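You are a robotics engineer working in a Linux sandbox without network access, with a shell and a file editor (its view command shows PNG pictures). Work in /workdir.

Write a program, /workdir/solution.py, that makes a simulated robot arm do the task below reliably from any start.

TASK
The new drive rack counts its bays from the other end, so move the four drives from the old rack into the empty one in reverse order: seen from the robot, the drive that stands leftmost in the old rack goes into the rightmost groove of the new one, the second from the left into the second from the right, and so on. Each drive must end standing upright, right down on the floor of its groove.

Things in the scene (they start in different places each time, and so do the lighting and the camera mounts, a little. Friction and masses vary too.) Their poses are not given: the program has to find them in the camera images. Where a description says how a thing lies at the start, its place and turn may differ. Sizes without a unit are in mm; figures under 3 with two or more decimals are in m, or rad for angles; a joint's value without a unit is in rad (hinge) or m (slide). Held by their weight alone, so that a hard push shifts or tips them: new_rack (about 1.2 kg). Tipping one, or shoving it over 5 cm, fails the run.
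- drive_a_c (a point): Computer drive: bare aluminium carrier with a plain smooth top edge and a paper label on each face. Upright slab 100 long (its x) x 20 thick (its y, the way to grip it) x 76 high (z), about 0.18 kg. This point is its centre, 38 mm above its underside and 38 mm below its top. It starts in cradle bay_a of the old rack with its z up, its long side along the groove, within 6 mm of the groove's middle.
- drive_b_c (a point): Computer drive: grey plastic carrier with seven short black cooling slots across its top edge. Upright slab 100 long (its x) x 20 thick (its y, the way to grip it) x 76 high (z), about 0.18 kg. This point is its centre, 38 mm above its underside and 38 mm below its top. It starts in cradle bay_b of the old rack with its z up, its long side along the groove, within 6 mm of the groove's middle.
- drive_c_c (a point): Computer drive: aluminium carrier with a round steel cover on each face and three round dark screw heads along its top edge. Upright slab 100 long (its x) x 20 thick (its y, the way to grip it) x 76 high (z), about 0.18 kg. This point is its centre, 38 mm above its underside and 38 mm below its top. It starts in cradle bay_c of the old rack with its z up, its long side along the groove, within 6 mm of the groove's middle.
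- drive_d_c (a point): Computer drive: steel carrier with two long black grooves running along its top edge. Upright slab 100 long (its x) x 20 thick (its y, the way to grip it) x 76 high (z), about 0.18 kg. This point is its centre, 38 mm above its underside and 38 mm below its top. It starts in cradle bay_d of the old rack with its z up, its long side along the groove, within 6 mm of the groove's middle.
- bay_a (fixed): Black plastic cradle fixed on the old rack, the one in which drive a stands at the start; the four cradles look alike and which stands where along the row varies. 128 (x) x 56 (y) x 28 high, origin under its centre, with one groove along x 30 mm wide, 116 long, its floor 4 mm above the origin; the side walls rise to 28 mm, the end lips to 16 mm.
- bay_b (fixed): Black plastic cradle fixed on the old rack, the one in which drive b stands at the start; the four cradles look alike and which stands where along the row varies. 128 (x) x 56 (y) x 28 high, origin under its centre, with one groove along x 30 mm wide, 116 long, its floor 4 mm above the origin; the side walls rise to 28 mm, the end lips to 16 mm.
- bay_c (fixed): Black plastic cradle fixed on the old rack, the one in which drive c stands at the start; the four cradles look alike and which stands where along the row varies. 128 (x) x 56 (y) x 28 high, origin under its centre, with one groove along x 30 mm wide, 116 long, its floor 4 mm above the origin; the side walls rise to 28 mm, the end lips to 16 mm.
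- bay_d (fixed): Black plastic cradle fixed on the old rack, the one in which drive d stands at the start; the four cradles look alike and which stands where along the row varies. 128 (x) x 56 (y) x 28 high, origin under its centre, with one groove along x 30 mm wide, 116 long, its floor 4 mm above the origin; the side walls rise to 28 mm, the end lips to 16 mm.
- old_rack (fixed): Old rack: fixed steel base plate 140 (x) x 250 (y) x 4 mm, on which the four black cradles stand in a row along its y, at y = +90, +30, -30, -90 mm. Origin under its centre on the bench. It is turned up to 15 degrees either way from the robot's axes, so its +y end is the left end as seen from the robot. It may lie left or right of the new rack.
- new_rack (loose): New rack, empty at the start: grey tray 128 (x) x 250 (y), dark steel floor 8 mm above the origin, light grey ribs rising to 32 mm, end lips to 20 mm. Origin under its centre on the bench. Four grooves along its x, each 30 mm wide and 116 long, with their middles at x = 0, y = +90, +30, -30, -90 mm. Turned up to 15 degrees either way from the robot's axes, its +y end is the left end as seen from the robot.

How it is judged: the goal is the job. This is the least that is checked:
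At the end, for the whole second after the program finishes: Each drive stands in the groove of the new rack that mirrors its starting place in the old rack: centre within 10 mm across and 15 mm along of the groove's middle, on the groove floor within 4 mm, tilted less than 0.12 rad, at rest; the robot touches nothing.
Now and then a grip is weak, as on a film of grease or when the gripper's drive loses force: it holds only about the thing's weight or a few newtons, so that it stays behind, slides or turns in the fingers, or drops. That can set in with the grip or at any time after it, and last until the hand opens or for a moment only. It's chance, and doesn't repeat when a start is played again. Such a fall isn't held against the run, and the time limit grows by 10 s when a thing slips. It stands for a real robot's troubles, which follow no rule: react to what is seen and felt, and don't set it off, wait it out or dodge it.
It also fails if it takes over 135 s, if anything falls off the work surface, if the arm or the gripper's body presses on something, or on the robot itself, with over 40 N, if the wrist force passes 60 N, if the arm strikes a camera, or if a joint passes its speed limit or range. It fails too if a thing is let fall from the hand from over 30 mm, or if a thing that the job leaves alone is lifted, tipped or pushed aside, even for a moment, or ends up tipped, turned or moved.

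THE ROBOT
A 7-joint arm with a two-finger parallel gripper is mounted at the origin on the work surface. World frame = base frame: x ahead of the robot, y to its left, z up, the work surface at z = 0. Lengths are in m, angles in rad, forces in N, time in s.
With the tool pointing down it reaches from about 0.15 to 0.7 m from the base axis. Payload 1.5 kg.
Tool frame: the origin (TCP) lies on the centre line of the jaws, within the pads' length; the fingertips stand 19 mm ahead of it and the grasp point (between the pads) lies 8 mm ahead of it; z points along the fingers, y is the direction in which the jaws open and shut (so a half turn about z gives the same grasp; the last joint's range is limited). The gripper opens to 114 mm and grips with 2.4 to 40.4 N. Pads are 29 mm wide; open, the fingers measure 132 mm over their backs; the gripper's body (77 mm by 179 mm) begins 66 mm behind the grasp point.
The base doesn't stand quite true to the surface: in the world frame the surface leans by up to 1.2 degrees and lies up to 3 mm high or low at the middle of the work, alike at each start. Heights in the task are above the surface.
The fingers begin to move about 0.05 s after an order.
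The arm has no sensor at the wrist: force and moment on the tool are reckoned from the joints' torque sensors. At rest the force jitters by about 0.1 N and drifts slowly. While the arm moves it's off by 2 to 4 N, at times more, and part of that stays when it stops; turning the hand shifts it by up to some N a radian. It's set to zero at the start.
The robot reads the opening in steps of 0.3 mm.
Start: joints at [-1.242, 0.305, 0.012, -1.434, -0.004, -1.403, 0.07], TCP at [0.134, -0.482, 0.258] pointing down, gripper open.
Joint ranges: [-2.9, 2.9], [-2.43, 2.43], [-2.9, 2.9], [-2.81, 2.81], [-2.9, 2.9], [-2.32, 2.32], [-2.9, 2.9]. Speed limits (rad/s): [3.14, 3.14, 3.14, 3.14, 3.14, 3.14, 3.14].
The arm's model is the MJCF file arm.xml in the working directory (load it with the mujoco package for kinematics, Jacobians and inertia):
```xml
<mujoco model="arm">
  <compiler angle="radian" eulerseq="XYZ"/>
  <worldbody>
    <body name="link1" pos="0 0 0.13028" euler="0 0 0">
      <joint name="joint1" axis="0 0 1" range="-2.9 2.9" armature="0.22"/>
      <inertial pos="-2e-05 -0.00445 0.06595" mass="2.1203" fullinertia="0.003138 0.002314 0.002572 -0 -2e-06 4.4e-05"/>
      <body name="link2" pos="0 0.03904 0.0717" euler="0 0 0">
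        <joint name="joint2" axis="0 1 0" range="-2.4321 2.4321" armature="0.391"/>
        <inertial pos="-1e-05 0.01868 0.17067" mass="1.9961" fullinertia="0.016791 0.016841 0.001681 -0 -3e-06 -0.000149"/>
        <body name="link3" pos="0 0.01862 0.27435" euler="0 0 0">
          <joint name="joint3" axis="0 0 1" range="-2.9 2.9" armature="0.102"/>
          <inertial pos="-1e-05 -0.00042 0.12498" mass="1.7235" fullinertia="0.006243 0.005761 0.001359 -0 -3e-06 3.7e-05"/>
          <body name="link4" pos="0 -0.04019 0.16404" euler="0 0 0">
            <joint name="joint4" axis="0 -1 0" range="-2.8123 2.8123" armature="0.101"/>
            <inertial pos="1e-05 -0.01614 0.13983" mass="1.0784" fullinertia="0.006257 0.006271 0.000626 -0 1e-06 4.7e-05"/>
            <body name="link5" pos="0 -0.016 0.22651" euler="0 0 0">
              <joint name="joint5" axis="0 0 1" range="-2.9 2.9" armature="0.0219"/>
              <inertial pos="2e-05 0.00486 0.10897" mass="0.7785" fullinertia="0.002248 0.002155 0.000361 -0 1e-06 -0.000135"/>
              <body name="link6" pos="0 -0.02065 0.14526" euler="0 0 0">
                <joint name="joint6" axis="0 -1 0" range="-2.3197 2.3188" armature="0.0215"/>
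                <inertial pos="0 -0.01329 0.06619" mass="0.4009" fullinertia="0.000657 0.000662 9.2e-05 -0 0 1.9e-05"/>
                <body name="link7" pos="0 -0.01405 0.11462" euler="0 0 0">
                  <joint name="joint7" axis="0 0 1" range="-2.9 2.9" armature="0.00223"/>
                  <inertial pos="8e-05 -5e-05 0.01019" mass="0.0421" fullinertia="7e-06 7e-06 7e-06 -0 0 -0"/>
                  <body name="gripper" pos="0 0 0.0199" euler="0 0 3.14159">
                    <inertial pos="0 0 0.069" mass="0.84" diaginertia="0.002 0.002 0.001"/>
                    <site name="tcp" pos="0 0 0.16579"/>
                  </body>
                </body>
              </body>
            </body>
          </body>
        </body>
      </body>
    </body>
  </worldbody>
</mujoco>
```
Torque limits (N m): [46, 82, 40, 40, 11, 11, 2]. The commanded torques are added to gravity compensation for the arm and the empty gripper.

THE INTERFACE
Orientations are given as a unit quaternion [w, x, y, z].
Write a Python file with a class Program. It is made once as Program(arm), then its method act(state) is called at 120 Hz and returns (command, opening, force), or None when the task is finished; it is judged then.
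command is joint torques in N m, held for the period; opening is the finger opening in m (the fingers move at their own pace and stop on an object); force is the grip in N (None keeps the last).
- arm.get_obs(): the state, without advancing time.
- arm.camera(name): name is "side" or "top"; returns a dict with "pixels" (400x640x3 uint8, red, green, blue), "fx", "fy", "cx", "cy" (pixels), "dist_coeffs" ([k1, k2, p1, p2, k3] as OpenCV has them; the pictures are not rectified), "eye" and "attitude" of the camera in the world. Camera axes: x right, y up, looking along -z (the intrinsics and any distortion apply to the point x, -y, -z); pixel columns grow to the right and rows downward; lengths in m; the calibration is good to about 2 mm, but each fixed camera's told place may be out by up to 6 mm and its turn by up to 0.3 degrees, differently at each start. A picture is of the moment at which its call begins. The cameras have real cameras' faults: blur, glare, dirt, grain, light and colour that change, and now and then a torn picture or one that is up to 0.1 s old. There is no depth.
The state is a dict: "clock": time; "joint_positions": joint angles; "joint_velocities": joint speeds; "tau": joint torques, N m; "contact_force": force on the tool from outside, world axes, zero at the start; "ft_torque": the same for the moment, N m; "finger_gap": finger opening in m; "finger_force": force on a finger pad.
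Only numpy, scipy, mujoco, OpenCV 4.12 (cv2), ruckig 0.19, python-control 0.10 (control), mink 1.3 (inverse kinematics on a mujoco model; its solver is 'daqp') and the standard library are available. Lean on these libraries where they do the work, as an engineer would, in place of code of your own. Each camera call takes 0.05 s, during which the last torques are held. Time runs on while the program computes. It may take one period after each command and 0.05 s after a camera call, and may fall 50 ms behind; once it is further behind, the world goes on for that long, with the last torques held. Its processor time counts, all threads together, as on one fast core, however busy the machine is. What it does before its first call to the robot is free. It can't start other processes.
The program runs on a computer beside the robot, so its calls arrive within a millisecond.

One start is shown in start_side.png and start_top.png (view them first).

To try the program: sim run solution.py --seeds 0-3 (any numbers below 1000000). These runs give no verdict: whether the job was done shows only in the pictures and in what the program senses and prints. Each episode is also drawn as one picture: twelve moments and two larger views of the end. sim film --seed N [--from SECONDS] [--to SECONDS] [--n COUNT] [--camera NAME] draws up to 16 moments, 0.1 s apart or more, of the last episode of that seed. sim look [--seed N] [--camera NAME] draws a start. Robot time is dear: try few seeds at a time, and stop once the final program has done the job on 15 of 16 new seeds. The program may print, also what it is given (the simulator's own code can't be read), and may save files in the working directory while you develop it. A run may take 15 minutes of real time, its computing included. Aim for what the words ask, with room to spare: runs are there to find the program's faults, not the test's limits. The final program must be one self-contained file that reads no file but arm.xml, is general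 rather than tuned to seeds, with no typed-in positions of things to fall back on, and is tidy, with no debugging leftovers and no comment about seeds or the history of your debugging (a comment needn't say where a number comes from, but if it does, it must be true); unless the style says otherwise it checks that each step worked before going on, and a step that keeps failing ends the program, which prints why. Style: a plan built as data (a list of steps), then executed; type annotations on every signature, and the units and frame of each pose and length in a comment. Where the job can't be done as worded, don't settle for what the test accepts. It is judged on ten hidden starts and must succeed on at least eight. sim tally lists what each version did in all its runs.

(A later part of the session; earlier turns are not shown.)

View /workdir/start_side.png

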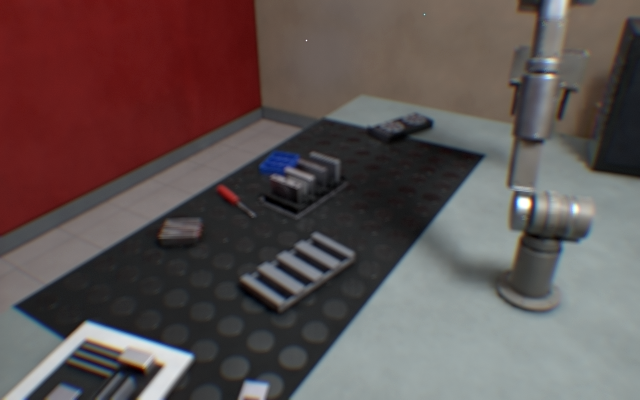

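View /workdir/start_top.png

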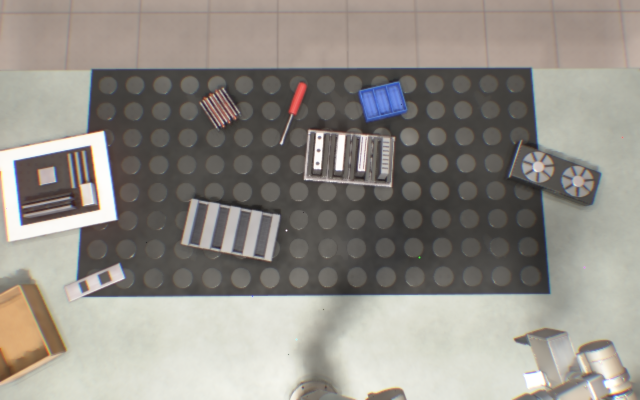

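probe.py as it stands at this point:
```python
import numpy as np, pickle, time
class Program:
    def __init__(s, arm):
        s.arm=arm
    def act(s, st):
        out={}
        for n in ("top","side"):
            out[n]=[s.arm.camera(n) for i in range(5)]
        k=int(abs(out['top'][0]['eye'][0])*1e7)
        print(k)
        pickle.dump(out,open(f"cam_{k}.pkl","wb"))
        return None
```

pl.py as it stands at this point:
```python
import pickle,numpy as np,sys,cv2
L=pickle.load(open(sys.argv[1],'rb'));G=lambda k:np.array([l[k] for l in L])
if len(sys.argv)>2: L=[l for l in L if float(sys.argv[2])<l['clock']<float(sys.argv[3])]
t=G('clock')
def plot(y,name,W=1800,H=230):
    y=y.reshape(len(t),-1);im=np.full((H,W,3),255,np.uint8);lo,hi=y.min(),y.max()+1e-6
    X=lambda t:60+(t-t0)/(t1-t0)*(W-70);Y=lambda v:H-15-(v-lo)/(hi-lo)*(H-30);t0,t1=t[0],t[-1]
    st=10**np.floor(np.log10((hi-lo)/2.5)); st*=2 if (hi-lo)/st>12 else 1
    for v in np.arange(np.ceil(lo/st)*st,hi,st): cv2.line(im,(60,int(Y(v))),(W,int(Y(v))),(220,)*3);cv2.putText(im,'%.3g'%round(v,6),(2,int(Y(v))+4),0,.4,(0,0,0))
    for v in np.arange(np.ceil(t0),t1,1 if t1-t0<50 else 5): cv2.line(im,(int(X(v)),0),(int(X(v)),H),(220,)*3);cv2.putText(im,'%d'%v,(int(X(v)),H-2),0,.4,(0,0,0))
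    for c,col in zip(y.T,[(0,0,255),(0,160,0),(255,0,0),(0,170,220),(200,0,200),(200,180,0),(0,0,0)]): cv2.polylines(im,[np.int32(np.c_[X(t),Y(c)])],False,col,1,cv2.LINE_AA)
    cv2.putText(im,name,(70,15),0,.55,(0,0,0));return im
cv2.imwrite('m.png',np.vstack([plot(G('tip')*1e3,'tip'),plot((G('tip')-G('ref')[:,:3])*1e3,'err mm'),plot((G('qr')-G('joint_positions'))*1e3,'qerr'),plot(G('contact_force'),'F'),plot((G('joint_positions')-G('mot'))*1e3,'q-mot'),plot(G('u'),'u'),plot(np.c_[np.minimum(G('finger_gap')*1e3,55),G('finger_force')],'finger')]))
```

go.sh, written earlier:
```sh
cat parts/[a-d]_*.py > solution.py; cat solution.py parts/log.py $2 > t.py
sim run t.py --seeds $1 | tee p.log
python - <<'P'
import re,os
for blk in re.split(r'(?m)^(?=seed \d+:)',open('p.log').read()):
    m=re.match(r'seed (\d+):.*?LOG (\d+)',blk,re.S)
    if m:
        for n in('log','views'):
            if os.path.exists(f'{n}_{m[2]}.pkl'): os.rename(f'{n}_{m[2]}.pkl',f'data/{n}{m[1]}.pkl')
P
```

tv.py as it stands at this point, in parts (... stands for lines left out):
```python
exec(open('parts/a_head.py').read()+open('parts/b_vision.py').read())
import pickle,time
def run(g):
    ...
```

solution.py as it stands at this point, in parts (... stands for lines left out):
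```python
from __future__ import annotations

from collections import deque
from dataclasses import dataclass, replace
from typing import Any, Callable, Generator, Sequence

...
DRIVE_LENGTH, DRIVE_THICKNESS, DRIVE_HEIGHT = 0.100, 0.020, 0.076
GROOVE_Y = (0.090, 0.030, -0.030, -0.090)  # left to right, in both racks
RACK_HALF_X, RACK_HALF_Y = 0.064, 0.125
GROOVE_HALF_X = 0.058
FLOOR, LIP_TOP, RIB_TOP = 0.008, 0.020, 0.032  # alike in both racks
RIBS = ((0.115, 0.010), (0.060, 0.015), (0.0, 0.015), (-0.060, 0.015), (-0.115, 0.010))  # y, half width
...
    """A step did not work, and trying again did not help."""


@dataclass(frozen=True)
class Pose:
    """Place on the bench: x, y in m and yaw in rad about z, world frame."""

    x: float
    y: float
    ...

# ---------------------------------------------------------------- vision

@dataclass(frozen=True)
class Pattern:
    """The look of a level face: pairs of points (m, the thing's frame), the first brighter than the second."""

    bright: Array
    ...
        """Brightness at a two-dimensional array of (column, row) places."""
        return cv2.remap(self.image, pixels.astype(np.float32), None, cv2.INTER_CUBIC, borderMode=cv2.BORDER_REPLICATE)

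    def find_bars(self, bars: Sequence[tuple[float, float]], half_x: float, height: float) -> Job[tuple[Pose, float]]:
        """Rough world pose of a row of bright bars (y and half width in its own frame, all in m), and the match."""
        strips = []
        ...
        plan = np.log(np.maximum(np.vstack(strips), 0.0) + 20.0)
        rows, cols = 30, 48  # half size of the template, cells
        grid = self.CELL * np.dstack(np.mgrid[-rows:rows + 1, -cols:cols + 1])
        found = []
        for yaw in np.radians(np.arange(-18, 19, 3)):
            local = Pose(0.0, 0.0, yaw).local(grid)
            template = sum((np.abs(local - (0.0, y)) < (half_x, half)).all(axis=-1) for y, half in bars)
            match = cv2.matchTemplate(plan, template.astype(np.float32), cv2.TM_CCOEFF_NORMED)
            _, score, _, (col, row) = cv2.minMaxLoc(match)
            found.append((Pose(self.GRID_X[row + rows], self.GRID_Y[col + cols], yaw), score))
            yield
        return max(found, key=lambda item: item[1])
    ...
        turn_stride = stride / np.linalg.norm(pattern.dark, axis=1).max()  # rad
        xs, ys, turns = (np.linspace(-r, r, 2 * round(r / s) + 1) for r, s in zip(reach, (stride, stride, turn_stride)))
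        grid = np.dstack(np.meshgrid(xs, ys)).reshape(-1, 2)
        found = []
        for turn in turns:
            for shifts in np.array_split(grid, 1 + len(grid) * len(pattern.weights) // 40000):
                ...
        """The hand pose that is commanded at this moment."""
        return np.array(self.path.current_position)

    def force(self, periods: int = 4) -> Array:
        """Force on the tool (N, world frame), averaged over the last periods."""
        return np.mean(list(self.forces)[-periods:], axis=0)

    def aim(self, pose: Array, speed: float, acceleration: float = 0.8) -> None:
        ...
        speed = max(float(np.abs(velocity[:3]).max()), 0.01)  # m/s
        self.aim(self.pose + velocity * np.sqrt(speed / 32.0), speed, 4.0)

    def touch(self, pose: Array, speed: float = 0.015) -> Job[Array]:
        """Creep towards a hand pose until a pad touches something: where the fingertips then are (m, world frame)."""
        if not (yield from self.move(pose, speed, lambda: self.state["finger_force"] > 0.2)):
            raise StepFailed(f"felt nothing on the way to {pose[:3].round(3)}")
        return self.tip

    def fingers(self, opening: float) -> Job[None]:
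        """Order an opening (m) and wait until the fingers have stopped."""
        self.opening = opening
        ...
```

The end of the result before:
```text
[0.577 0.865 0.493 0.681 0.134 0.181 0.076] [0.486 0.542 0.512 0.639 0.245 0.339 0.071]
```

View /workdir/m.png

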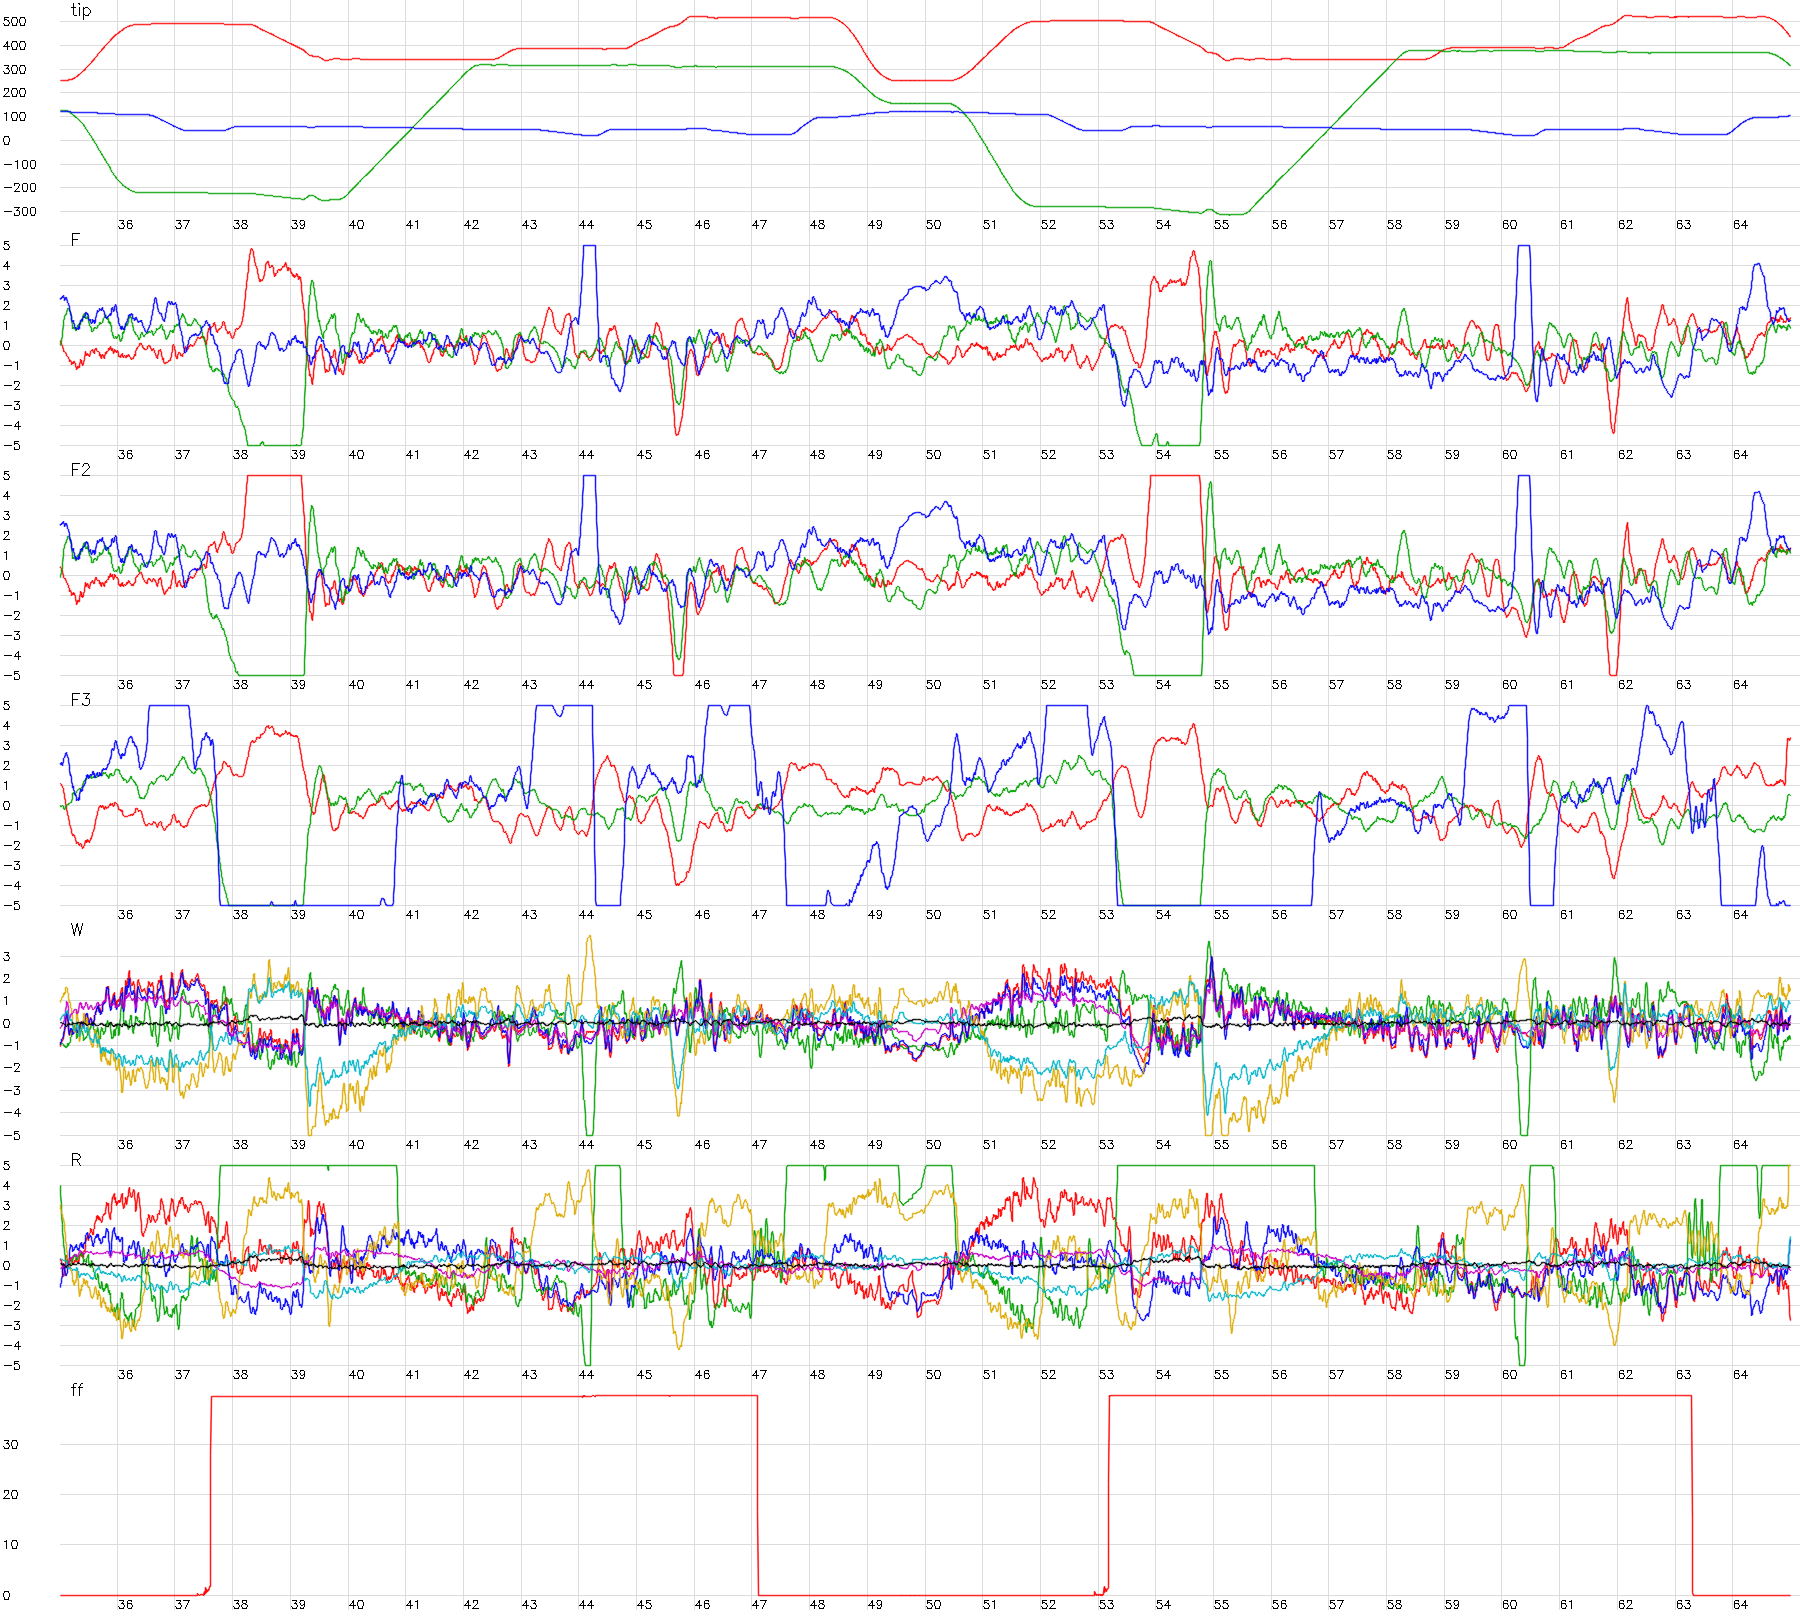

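```bash
cd /workdir; python - <<'E'
s=open('parts/c_arm.py').read()
s=s.replace("maxlen=60","maxlen=180")
a=s.index("    def touch(");b=s.index("    def fingers(")
s=s[:a]+'''    def settle(self) -> Job[None]:
        """Wait, for a moment at most, until the fingertips are where they should be."""
        for _ in range(round(0.6 / DT)):
            if self.arrived and np.linalg.norm(self.tip - self.pose[:3]) < 0.001:
                return
            yield

    def touching(self) -> bool:
        return self.state["finger_force"] > 0.2  # N

    def touch(self, pose: Array, speed: float = 0.02) -> Job[Array | None]:
        """Creep towards a hand pose until a pad touches: where the fingertips then are (m, world frame), or None."""
        return self.tip if (yield from self.move(pose, speed, self.touching)) else None

'''+s[b:]
s=s.replace('''    def force(self, periods: int = 4) -> Array:
        """Force on the tool (N, world frame), averaged over the last periods."""
        return np.mean(list(self.forces)[-periods:], axis=0)''','''    def force(self, seconds: float) -> Array:
        """Force on the tool (N, world frame), averaged over the last seconds."""
        return np.mean(list(self.forces)[-round(seconds / DT):], axis=0)''')
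open('parts/c_arm.py','w').write(s)
s=open('parts/a_head.py').read()
s='''"""Move four drives from the old rack into the new one, in reverse order.

The top camera finds the racks and the drives. The fingertips then feel the bench and the new rack, which
takes out the lean of the bench and the error in the camera's told pose. Each drive is gripped deeply and
carried low, round the front of the racks, so that it never passes over another drive. A drive that is felt
to slip is stood down, found again with the camera and gripped anew.

Lengths are in m, angles in rad, forces in N. The world frame is the robot's base frame; a "height" is
measured from the surface of the bench.
"""
'''+s.replace('''

@dataclass(frozen=True)
class Pose''','''

class Mishap(Exception):
    """Something went wrong with a drive; it has to be stood down and looked for again."""


@dataclass(frozen=True)
class Pose''').replace("dataclass, replace","dataclass")
open('parts/a_head.py','w').write(s)
E
cat > parts/d_task.py <<'E'

# ---------------------------------------------------------------- task

GRIP_HEIGHT = 0.029  # m, fingertips above the underside of a held drive
GRIP_OPENING = 0.048  # m, leaves room on both sides of each finger between two drives or two ribs
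PAD_HALF_WIDTH = 0.0145  # m
DRIVE_TOP = FLOOR + DRIVE_HEIGHT  # m, height of the top of a drive that stands in a groove
CLEAR_HEIGHT = 0.115  # m, height at which empty fingertips pass over standing drives
# Heights (m) of a carried drive's underside: over the bench, over a lip, over the ribs.
OVER_BENCH, OVER_LIP, OVER_RIBS = 0.016, LIP_TOP + 0.006, RIB_TOP + 0.005
FRONT = 0.135  # m from a groove's middle towards the robot, to where a drive is clear of the rack
FAST, CARRY, SLIDE = 0.40, 0.25, 0.12  # m/s: empty hand; with a drive in the open; close to things
ATTEMPTS = 6  # grips on one drive before giving up


@dataclass
class Drive:
    pattern: Pattern
    pose: Pose  # world frame, as last seen or felt
    contrast: float  # how clearly the pattern showed at the start
    level: bool = True  # known to stand flat, with neither end on a lip
    placed: bool = False


class GripWatch:
    """Tells from the fingers and from the force on the tool whether a carried drive is in trouble."""

    def __init__(self, hand: Hand) -> None:
        self.hand = hand
        self.usual = hand.force(1.5) - (0.0, 0.0, 1.8)  # N, world frame
        self.trouble = ""

    def __call__(self) -> bool:
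        hand = self.hand
        self.usual += DT / 0.8 * (hand.forces[-1] - self.usual).clip(-3.0, 3.0)
        if abs(hand.state["finger_gap"] - DRIVE_THICKNESS) > 0.003:
            self.trouble = "it is not square between the fingers"
        elif hand.state["finger_force"] < hand.grip / 2:
            self.trouble = "the grip lost its force"
        elif np.linalg.norm((hand.force(0.12) - self.usual)[:2]) > 4.5:
            self.trouble = "it bumped into something"
        return bool(self.trouble)


class Cell:
    """What is known of the scene, and the steps that the plan is made of."""

    def __init__(self, arm: Any, hand: Hand) -> None:
        self.arm, self.hand, self.bench = arm, hand, Bench()
        self.camera_shift = np.zeros(2)  # m, world frame
        self.drives: list[Drive] = []  # left to right, as they started
        self.old: Pose  # the racks, world frame
        self.new: Pose

    def at(self, place: Pose, height: float) -> Array:
        """Hand pose with the fingertips `height` (m) above a world place."""
        return np.append(self.bench.point(place.xy, height), place.yaw)

    def here(self) -> Pose:
        """The world place below the hand."""
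        return Pose(*self.hand.pose[[0, 1, 3]])

    def fly(self, place: Pose) -> Job[None]:
        """Take the empty hand up, and over everything to above a world place."""
        yield from self.hand.move(self.at(self.here(), CLEAR_HEIGHT), FAST, blend=0.008)
        yield from self.hand.move(self.at(place, CLEAR_HEIGHT), FAST, acceleration=1.2)

    # -------- seeing

    def look(self) -> Job[View]:
        """The median of five pictures, which is proof against grain and a torn one."""
        greys = []
        for _ in range(5):
            yield from self.hand.wait(0.025)
            shot = self.arm.camera("top")
            greys.append(cv2.cvtColor(shot["pixels"], cv2.COLOR_RGB2GRAY))
        strips = []
        for strip in np.array_split(np.array(greys), 10, axis=1):
            strips.append(np.median(strip, axis=0))
            yield
        return View(shot, np.vstack(strips), self.bench, self.camera_shift)

    def look_at(self, place: Pose) -> Job[View]:
        """Draw the arm in until it hides neither a world place nor the new rack, and look."""
        radius = 0.23  # m from the base
        spots = [Pose(radius * np.cos(a), radius * np.sin(a), 0.0) for a in np.linspace(-1.2, 1.2, 9)]
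        free = [s for s in spots if all(p.x - s.x > 0.16 or abs(p.y) - s.y * np.sign(p.y) > 0.25
                                        for p in (place, self.new))]
        spot = min(free or spots, key=lambda s: np.linalg.norm(s.xy - self.here().xy))
        yield from self.fly(spot)
        return (yield from self.look())

    def find_new_rack(self, view: View) -> Job[None]:
        rough, match = yield from view.find_bars(RIBS, RACK_HALF_X, RIB_TOP)
        if match < 0.5:
            raise StepFailed("the new rack is not to be seen")
        self.new, _ = yield from view.fit(rough, rib_pattern(), RIB_TOP, (0.008, 0.008, 0.05))

    def follow_new_rack(self, view: View) -> Job[None]:
        """Take up any shift of the loose rack, judged by the ribs that no drive hides."""
        pattern = rib_pattern()
        for drive in self.drives:
            pattern = pattern.only(~view.hidden(self.new.world((pattern.bright + pattern.dark) / 2), RIB_TOP, drive.pose))
            yield
        seen, _ = yield from view.fit(self.new, pattern, RIB_TOP, (0.024, 0.016, 0.15))
        print("   rack", (1e3 * self.new.local(seen.xy)).round(1), round(seen.yaw - self.new.yaw, 3))  #DEV
        if np.linalg.norm(seen.xy - self.new.xy) > 0.002 or abs(seen.yaw - self.new.yaw) > 0.015:
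            self.new = seen

    def find_drives(self, view: View) -> Job[None]:
        """Find the row of drives; the marks on their top edges help to tell just where each stands."""
        bars = [(y, DRIVE_THICKNESS / 2) for y in GROOVE_Y]
        row, match = yield from view.find_bars(bars, DRIVE_LENGTH / 2, DRIVE_TOP, avoid=self.new)
        if match < 0.4:
            raise StepFailed("the drives are not to be seen")
        poses, scores = [], np.zeros((len(GROOVE_Y), len(DRIVE_PATTERNS)))
        for bay, y in enumerate(GROOVE_Y):
            pose, _ = yield from view.fit(row.moved(0.0, y), SIDES, DRIVE_TOP, (0.0, 0.008, 0.05))
            poses.append(pose)
            for kind, pattern in enumerate(MARKS.values()):
                _, scores[bay, kind] = yield from view.scan(pose, pattern, DRIVE_TOP, (0.018, 0.002, 0.0), 0.001)
        self.drives = []
        for pose, kind in zip(poses, linear_sum_assignment(scores, maximize=True)[1]):
            pattern = list(DRIVE_PATTERNS.values())[kind]
            self.drives.append(Drive(pattern, *(yield from view.fit(pose, pattern, DRIVE_TOP, (0.018, 0.004, 0.0)))))
        self.old = Pose(*np.mean([(d.pose.x, d.pose.y, d.pose.yaw) for d in self.drives], axis=0))

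    def find_again(self, drive: Drive) -> Job[None]:
        """Look for a drive around the place where the hand left it."""
        view = yield from self.look_at(drive.pose)
        yield from self.follow_new_rack(view)
        pose = drive.pose
        for reach in ((0.090, 0.024, 0.25), (0.006, 0.006, 0.0)):
            pose, contrast = yield from view.fit(pose, drive.pattern, self.ground(pose) + DRIVE_HEIGHT, reach)
        print("   found", (1e3 * drive.pose.local(pose.xy)).round(1), round(pose.yaw - drive.pose.yaw, 3), round(contrast), round(drive.contrast), self.over_rack(pose))  #DEV
        if contrast < 0.35 * drive.contrast:
            raise StepFailed("the drive is not to be seen standing where the hand left it")
        drive.pose, drive.level = pose, drive.level or not self.over_rack(pose)

    # -------- the lie of the land

    def over_rack(self, pose: Pose, margin: float = 0.0) -> bool:
        """Whether a drive at a world pose reaches over a rack, or to within `margin` (m) of one."""
        spine = pose.world(np.outer(np.linspace(-0.5, 0.5, 5), (DRIVE_LENGTH, 0.0)))
        half = np.array([PLATE_HALF_X, RACK_HALF_Y + DRIVE_THICKNESS / 2]) + margin
        return any((np.abs(rack.local(spine)) < half).all(axis=1).any() for rack in (self.old, self.new))

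    def ground(self, pose: Pose) -> float:
        """The lowest height (m) on which a drive at a world pose can stand."""
        return FLOOR if self.over_rack(pose) else 0.0

    def nearest_groove(self, pose: Pose) -> Pose:
        grooves = [rack.moved(0.0, y) for rack in (self.old, self.new) for y in GROOVE_Y]
        return min(grooves, key=lambda groove: np.linalg.norm(groove.local(pose.xy) * (0.3, 1.0)))

    def route(self, start: Pose, end: Pose) -> list[Pose]:
        """World poses that lead from start to end round the racks, backing away from them as little as will do."""
        backs = np.arange(0.0, 0.33, 0.03)  # m
        first, last = (start, end) if start.x > end.x else (end, start)
        for near_back in backs[:4]:
            for far_back in backs:
                a, b = first.moved(-far_back), last.moved(-near_back)
                line = np.linspace((a.x, a.y, a.yaw), (b.x, b.y, b.yaw), 30)[1:-1]
                if not any(self.over_rack(Pose(*p), 0.010) for p in line):
                    corners = [a] * bool(far_back) + [b] * bool(near_back)
                    return (corners if first is start else corners[::-1]) + [end]
        raise StepFailed("there is no free way between the racks")

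    # -------- handling a drive

    def press(self, lowest: float) -> Job[float | None]:
        """Lower the held drive until it bears. The fingertips' height (m) then, or None if not by `lowest` (m)."""
        hand, place = self.hand, self.here()
        free = hand.force(0.3)[2]  # N
        if not (yield from hand.move(self.at(place, lowest), 0.03, lambda: hand.force(0.025)[2] - free > 6.0)):
            return None
        height = self.bench.height(hand.tip)
        print("   press", round(1e3 * (height - GRIP_HEIGHT), 1), round(hand.state["clock"], 1))  #DEV
        yield from hand.move(self.at(place, height), 0.03)
        return height

    def pick(self, drive: Drive) -> Job[GripWatch]:
        """Grip a drive, and make sure that the grip is firm."""
        hand, height = self.hand, self.ground(drive.pose) + GRIP_HEIGHT
        hand.opening = GRIP_OPENING
        yield from self.fly(drive.pose)
        if (yield from hand.move(self.at(drive.pose, height), SLIDE, lambda: hand.state["finger_force"] > 2.0)):
            raise Mishap("the fingers came down on something")
        watch = GripWatch(hand)
        yield from hand.fingers(0.0)
        print("   grip", round(hand.state["clock"], 1), (1e3 * drive.pose.local(hand.tip[:2])).round(1))  #DEV
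        if watch():
            raise Mishap(watch.trouble)
        if (yield from self.press(height - 0.004)) is None and drive.level:
            raise Mishap("the fingers slid on it")
        return watch

    def carry(self, watch: GripWatch, place: Pose, underside: float, speed: float, blend: float = 0.003) -> Job[None]:
        """Take the held drive to a world place, with its underside at the given height (m)."""
        if (yield from self.hand.move(self.at(place, underside + GRIP_HEIGHT), speed, watch, 0.6, blend)):
            raise Mishap(watch.trouble)

    def touch_down(self, ground: float) -> Job[None]:
        """Bring the held drive down on ground of a known height (m); one that has shifted bears too early."""
        height = yield from self.press(ground + GRIP_HEIGHT - 0.004)
        if height is None:
            raise Mishap("it did not bear when lowered")
        if height > ground + GRIP_HEIGHT + 0.003:
            raise Mishap("it came to bear too high")

    def release(self, drive: Drive) -> Job[None]:
        """Open the fingers, at first only so far that the drive can settle between them but not tip."""
        drive.pose = self.here()
        yield from self.hand.fingers(DRIVE_THICKNESS + 0.003)
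        yield from self.hand.fingers(GRIP_OPENING)

    def stand_down(self, drive: Drive) -> Job[None]:
        """Lower whatever the hand holds on to what is below it, and let go."""
        yield from self.hand.settle()
        if self.hand.opening > 0.0:
            return
        drive.pose = self.here()
        if self.hand.state["finger_gap"] > DRIVE_THICKNESS / 2:
            yield from self.press(self.ground(drive.pose) + GRIP_HEIGHT - 0.002)
            yield from self.release(drive)

    def seated(self, groove: Pose) -> Job[bool]:
        """Feel whether a drive's top is where it must be if the drive stands flat on this groove's floor."""
        hand = self.hand
        yield from hand.move(self.at(self.here(), DRIVE_TOP + 0.020), CARRY)
        hand.opening = 0.002
        yield from hand.move(self.at(groove, DRIVE_TOP + 0.020), CARRY)
        yield from hand.wait(0.2)
        point = yield from hand.touch(self.at(groove, DRIVE_TOP - 0.004), 0.03)
        print("   top", None if point is None else round(1e3 * self.bench.height(point), 1))  #DEV
        return point is not None and abs(self.bench.height(point) - DRIVE_TOP) < 0.0025

    def bring(self, drive: Drive, groove: Pose) -> Job[None]:
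        """Carry a drive into a groove; one that may not be level in the hand only out on to the bench."""
        watch = yield from self.pick(drive)
        place, level = drive.pose, drive.level
        if self.over_rack(place):
            height = OVER_LIP if level else OVER_RIBS
            yield from self.carry(watch, place, height, SLIDE)
            drive.level = False
            place = self.nearest_groove(place).moved(-FRONT if level else -FRONT - 0.020)
            yield from self.carry(watch, place, height, SLIDE)
        else:
            yield from self.carry(watch, place, OVER_BENCH, SLIDE)
            drive.level = False
        if not level:
            return
        front = groove.moved(-FRONT)
        for corner in self.route(place, front):
            yield from self.carry(watch, corner, OVER_BENCH, CARRY)
        yield from self.touch_down(0.0)
        yield from self.carry(watch, front, OVER_RIBS, SLIDE)
        yield from self.carry(watch, groove, OVER_RIBS, SLIDE, blend=0.0)
        yield from self.hand.settle()
        yield from self.touch_down(FLOOR)
        yield from self.release(drive)

    # -------- steps

    def survey(self) -> Job[None]:
        view = yield from self.look()
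        yield from self.find_new_rack(view)
        yield from self.find_drives(view)

    def feel_bench(self) -> Job[None]:
        """Touch the bench in front of the old rack and nearer to the robot; the new rack gives a third point."""
        self.hand.opening = GRIP_OPENING
        between = Pose(min(self.old.x, self.new.x) - 0.20, (self.old.y + self.new.y) / 2, 0.0)
        for place in (self.old.moved(-0.11), between):
            yield from self.fly(place)
            yield from self.hand.move(self.at(place, 0.018), FAST)
            point = yield from self.hand.touch(self.at(place, -0.020))
            if point is None:
                raise StepFailed("the bench is not to be felt")
            self.bench.add(point)

    def straddle_rib(self) -> Job[Pose]:
        """Put the fingertips on the new rack's floor, one each side of its middle rib; their world place."""
        hand = self.hand
        yield from self.fly(self.new.moved(-0.02))
        for across in (0.0, 0.013, -0.013):  # m
            place = self.new.moved(-0.02, across)
            yield from hand.move(self.at(place, RIB_TOP + 0.016), FAST)
            point = yield from hand.touch(self.at(place, -0.012), 0.025)
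            if point is not None and self.bench.height(point) < (FLOOR + RIB_TOP) / 2:
                yield from hand.move(self.at(place, self.bench.height(point) + 0.006), SLIDE)
                yield from hand.settle()
                if not hand.touching():
                    self.bench.add(point - (0.0, 0.0, FLOOR))
                    return place
            yield from hand.move(self.at(place, RIB_TOP + 0.016), SLIDE)
        raise StepFailed("the fingers do not find the new rack's grooves")

    def feel_new_rack(self) -> Job[None]:
        """Feel both sides of the middle rib and the near lip, and correct the camera by what is felt."""
        hand, height = self.hand, FLOOR + 0.006
        play = GRIP_OPENING - 2 * RIBS[2][1]  # m between touching one side of the rib and the other

        def probe(start: Pose, along: float, across: float) -> Job[Array]:
            """Where (m, the rack's frame) a pad touches on the given way (m) from a world place."""
            yield from hand.move(self.at(start, height), 0.05)
            point = yield from hand.touch(self.at(start.moved(along, across), height))
            if point is None:
                raise StepFailed("the new rack is not to be felt where it is seen")
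            return self.new.local(point[:2])

        place = yield from self.straddle_rib()
        hand.wanted_lean = self.bench.lean()
        x, left = yield from probe(place, 0.0, 0.025)
        _, right = yield from probe(self.new.moved(x, left - play + 0.007), 0.0, -0.015)
        if abs(left - right - play) > 0.004:
            raise StepFailed("the new rack's middle rib does not feel as wide as it should")
        near, _ = yield from probe(self.new.moved(x, (left + right) / 2), -0.045, 0.0)
        felt = self.new.moved(near - PAD_HALF_WIDTH + GROOVE_HALF_X, (left + right) / 2)
        yield from hand.move(self.at(self.here().moved(0.008), height), SLIDE)

        view = yield from self.look_at(self.old)
        yield from self.find_new_rack(view)
        self.camera_shift = felt.xy - self.new.xy
        print("calib", np.round([left, right, left - right, near], 4), self.camera_shift.round(4), self.bench.slope.round(4), round(hand.state["clock"], 1))  #DEV
        self.new = Pose(felt.x, felt.y, self.new.yaw)
        view.eye[:2] += self.camera_shift
        yield from self.find_drives(view)

    def transfer(self, bay: int, slot: int) -> Job[None]:
        """Move the drive from a bay of the old rack to a groove of the new one, both counted from the left."""
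        drive = self.drives[bay]
        for _ in range(ATTEMPTS):
            groove = self.new.moved(0.0, GROOVE_Y[slot])
            try:
                yield from self.bring(drive, groove)
            except Mishap as mishap:
                print(f"{self.hand.state['clock']:.1f} s, drive {bay + 1}: {mishap}")
            yield from self.stand_down(drive)
            if np.linalg.norm(drive.pose.xy - groove.xy) < 0.008 and (yield from self.seated(groove)):
                view = yield from self.look_at(groove)
                p, c = yield from view.fit(groove, drive.pattern, DRIVE_TOP, (0.010, 0.006, 0.04))  #DEV
                print("  placed", (1e3 * groove.local(p.xy)).round(1), round(p.yaw - groove.yaw, 3), round(c), round(drive.contrast))  #DEV
                yield from self.follow_new_rack(view)
                return
            yield from self.find_again(drive)
        raise StepFailed(f"the drive is not in its groove after {ATTEMPTS} grips")


@dataclass(frozen=True)
class Step:
    name: str
    action: Callable[..., Job[None]]  # a method of Cell
    arguments: tuple[int, ...] = ()


PLAN = [
    Step("find the racks", Cell.survey),
    Step("feel the bench", Cell.feel_bench),
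    Step("feel the new rack", Cell.feel_new_rack),
    *(Step(f"move drive {bay + 1} to groove {4 - bay}", Cell.transfer, (bay, 3 - bay)) for bay in range(4)),
]


class Program:
    def __init__(self, arm: Any) -> None:
        self.hand = Hand()
        self.job = self.execute(PLAN, Cell(arm, self.hand))

    def execute(self, plan: Sequence[Step], cell: Cell) -> Job[None]:
        for step in plan:
            try:
                yield from step.action(cell, *step.arguments)
            except StepFailed as failure:
                print(f"Stopped: could not {step.name}: {failure}.")
                yield from self.hand.settle()
                return
        print("All four drives stand in the new rack.")

    def act(self, state: dict[str, Any]) -> tuple[Array, float, float] | None:
        """Joint torques (N m), finger opening (m) and grip (N), or None when the plan has ended."""
        self.hand.sense(state)
        try:
            next(self.job)
        except StopIteration:
            return None
        return self.hand.torques(), self.hand.opening, self.hand.grip
E
python - <<'E'
s=open('parts/a_head.py').read()
s=s.replace("GROOVE_HALF_X = 0.058","GROOVE_HALF_X, PLATE_HALF_X = 0.058, 0.070")
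open('parts/a_head.py','w').write(s)
s=open('parts/b_vision.py').read()
s=s.replace("half_x: float, height: float) -> Job[tuple[Pose, float]]:","half_x: float, height: float,\n                  avoid: Pose | None = None) -> Job[tuple[Pose, float]]:")
s=s.replace("""        found = []
        for yaw""","""        xs, ys = self.GRID_X[rows:-rows], self.GRID_Y[cols:-cols]
        allowed = None if avoid is None else np.uint8(np.hypot(xs[:, None] - avoid.x, ys - avoid.y) > RACK_HALF_Y)
        found = []
        for yaw""").replace("minMaxLoc(match)","minMaxLoc(match, allowed)").replace("self.GRID_X[row + rows], self.GRID_Y[col + cols]","xs[row], ys[col]")
open('parts/b_vision.py','w').write(s)
E
sed -i '1s/.*/cat parts\/[a-d]_*.py | grep -v "#DEV" > solution.py; cat parts\/[a-d]_*.py parts\/log.py $2 > t.py/' go.sh; bash go.sh 0-2
```

```text
seed 0: ran (104.77 s, 0.51 s of it while the program computed)
  peaks (forces smoothed over 0.04 s; joint_speed as a share of its limit): {'wrist_N': 13.1, 'joint_speed': 0.6}
  printed:
    calib [ 0.0074 -0.0106  0.018  -0.0477] [-0.0035 -0.0025] [ 0.0031 -0.0199] 21.2
       grip 24.9 [-0.   0.2]
       press 8.6 25.0
       press 0.9 31.4
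       press 8.7 34.7
       top 83.4
      placed [-0.  -0.4] -0.007 65 73
       rack [0. 0.] 0.0
       grip 43.4 [0.1 0.4]
       press 8.6 43.5
       press 0.7 49.5
       press 8.7 52.9
       top 83.5
      placed [-1.2  0. ] 0.0 107 115
       rack [0. 0.] 0.0
       grip 62.2 [ 0.2 -0.1]
    62.5 s, drive 3: the fingers slid on it
       rack [0. 0.] 0.0
       found [0.  0.4] -0.01 47 49 True
       grip 70.6 [ 0.3 -0.1]
       press 8.6 70.7
       press 0.8 76.1
       press 8.7 79.4
       top 83.4
      placed [-1.2  0.4] 0.0 42 49
       rack [-0.4  0.4] -0.003
       grip 88.6 [0.2 0.2]
       press 8.5 88.7
       press 0.6 93.5
       press 8.6 96.9
       top 83.4
      placed [-0.4 -0.4] -0.007 71 39
       rack [-0.4  0.4] 0.0
    All four drives stand in the new rack.
    LOG 3169000
seed 1: ran (115.36 s, 0.55 s of it while the program computed)
  peaks (forces smoothed over 0.04 s; joint_speed as a share of its limit): {'wrist_N': 18.86, 'joint_speed': 0.7}
  printed:
    calib [ 0.0013 -0.0168  0.0181 -0.0359] [ 0.0059 -0.0099] [ 0.0026 -0.02  ] 20.4
       grip 23.8 [ 0.3 -0.3]
       press 8.5 23.9
       press 0.5 29.7
       press 8.5 33.0
       top 83.4
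      placed [-0.4  0.8] -0.01 49 61
       rack [-0.4 -0. ] 0.0
       grip 41.5 [ 0.4 -0.1]
       press 8.5 41.6
       press 0.5 48.0
       press 8.6 51.3
       top 83.4
      placed [-2.4 -0.8] 0.0 51 83
       rack [-0.4 -0.4] 0.0
       grip 60.1 [ 0.2 -0.5]
       press 8.6 60.1
       press 0.6 67.1
       press 8.6 70.5
       top 83.4
      placed [-0.8  1.2] -0.007 52 90
       rack [-0.4 -0.4] 0.0
       grip 79.6 [ 0.2 -0.4]
       press 8.6 79.7
    80.7 s, drive 4: the grip lost its force
       press 25.8 81.0
       rack [-0.4 -0.4] 0.0
       found [9.6 0.8] 0.042 108 114 True
       grip 88.0 [ 0.4 -0.1]
       press 8.5 88.1
       rack [-0.4 -0.4] 0.0
       found [-8.4  2.8] 0.0 111 114 False
       grip 98.2 [ 0.1 -0.3]
       press 0.6 98.2
       press 0.7 104.1
       press 8.6 107.5
       top 83.5
      placed [-0.4  0.8] 0.0 81 114
       rack [-0.4 -0.4] 0.0
    All four drives stand in the new rack.
    LOG 2993521
seed 2: ran (93.92 s, 0.49 s of it while the program computed)
  peaks (forces smoothed over 0.04 s; joint_speed as a share of its limit): {'wrist_N': 17.34, 'joint_speed': 0.57}
  printed:
    calib [ 0.0057 -0.0123  0.018  -0.052 ] [-0.0078 -0.0022] [ 0.003  -0.0199] 20.7
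       grip 24.2 [-0.   0.3]
       press 8.5 24.2
       press 0.7 30.4
       press 8.7 33.7
       top 83.5
      placed [ 1.2 -0.8] 0.0 98 120
       rack [-0.  -0.4] 0.0
       grip 42.2 [-0.2  0.3]
       press 8.5 42.3
       press 0.7 48.0
       press 8.6 51.4
       top 83.5
      placed [ 0.4 -0.4] 0.0 59 81
       rack [0. 0.] 0.0
       grip 60.4 [0.1 0.3]
       press 8.5 60.5
       press 0.6 65.8
       press 8.5 69.1
       top 83.4
      placed [ 0.8 -0.8] -0.007 66 85
       rack [-0.  -0.4] 0.0
       grip 78.1 [0.3 0.2]
       press 8.5 78.2
       press 0.6 83.0
       press 8.7 86.5
       top 83.3
      placed [0.4 0.8] 0.0 46 80
       rack [0. 0.] 0.0
    All four drives stand in the new rack.
    LOG 3107712
seed 0 drawn, picture: /workdir/pics/film_20_0.png
seed 1 drawn, picture: /workdir/pics/film_20_1.png
seed 2 drawn, picture: /workdir/pics/film_20_2.png
3 run
```

View /workdir/pics/film_20_1.png

```bash
cd /workdir; python pl.py data/log1.pkl 56 100
```

View /workdir/m.png

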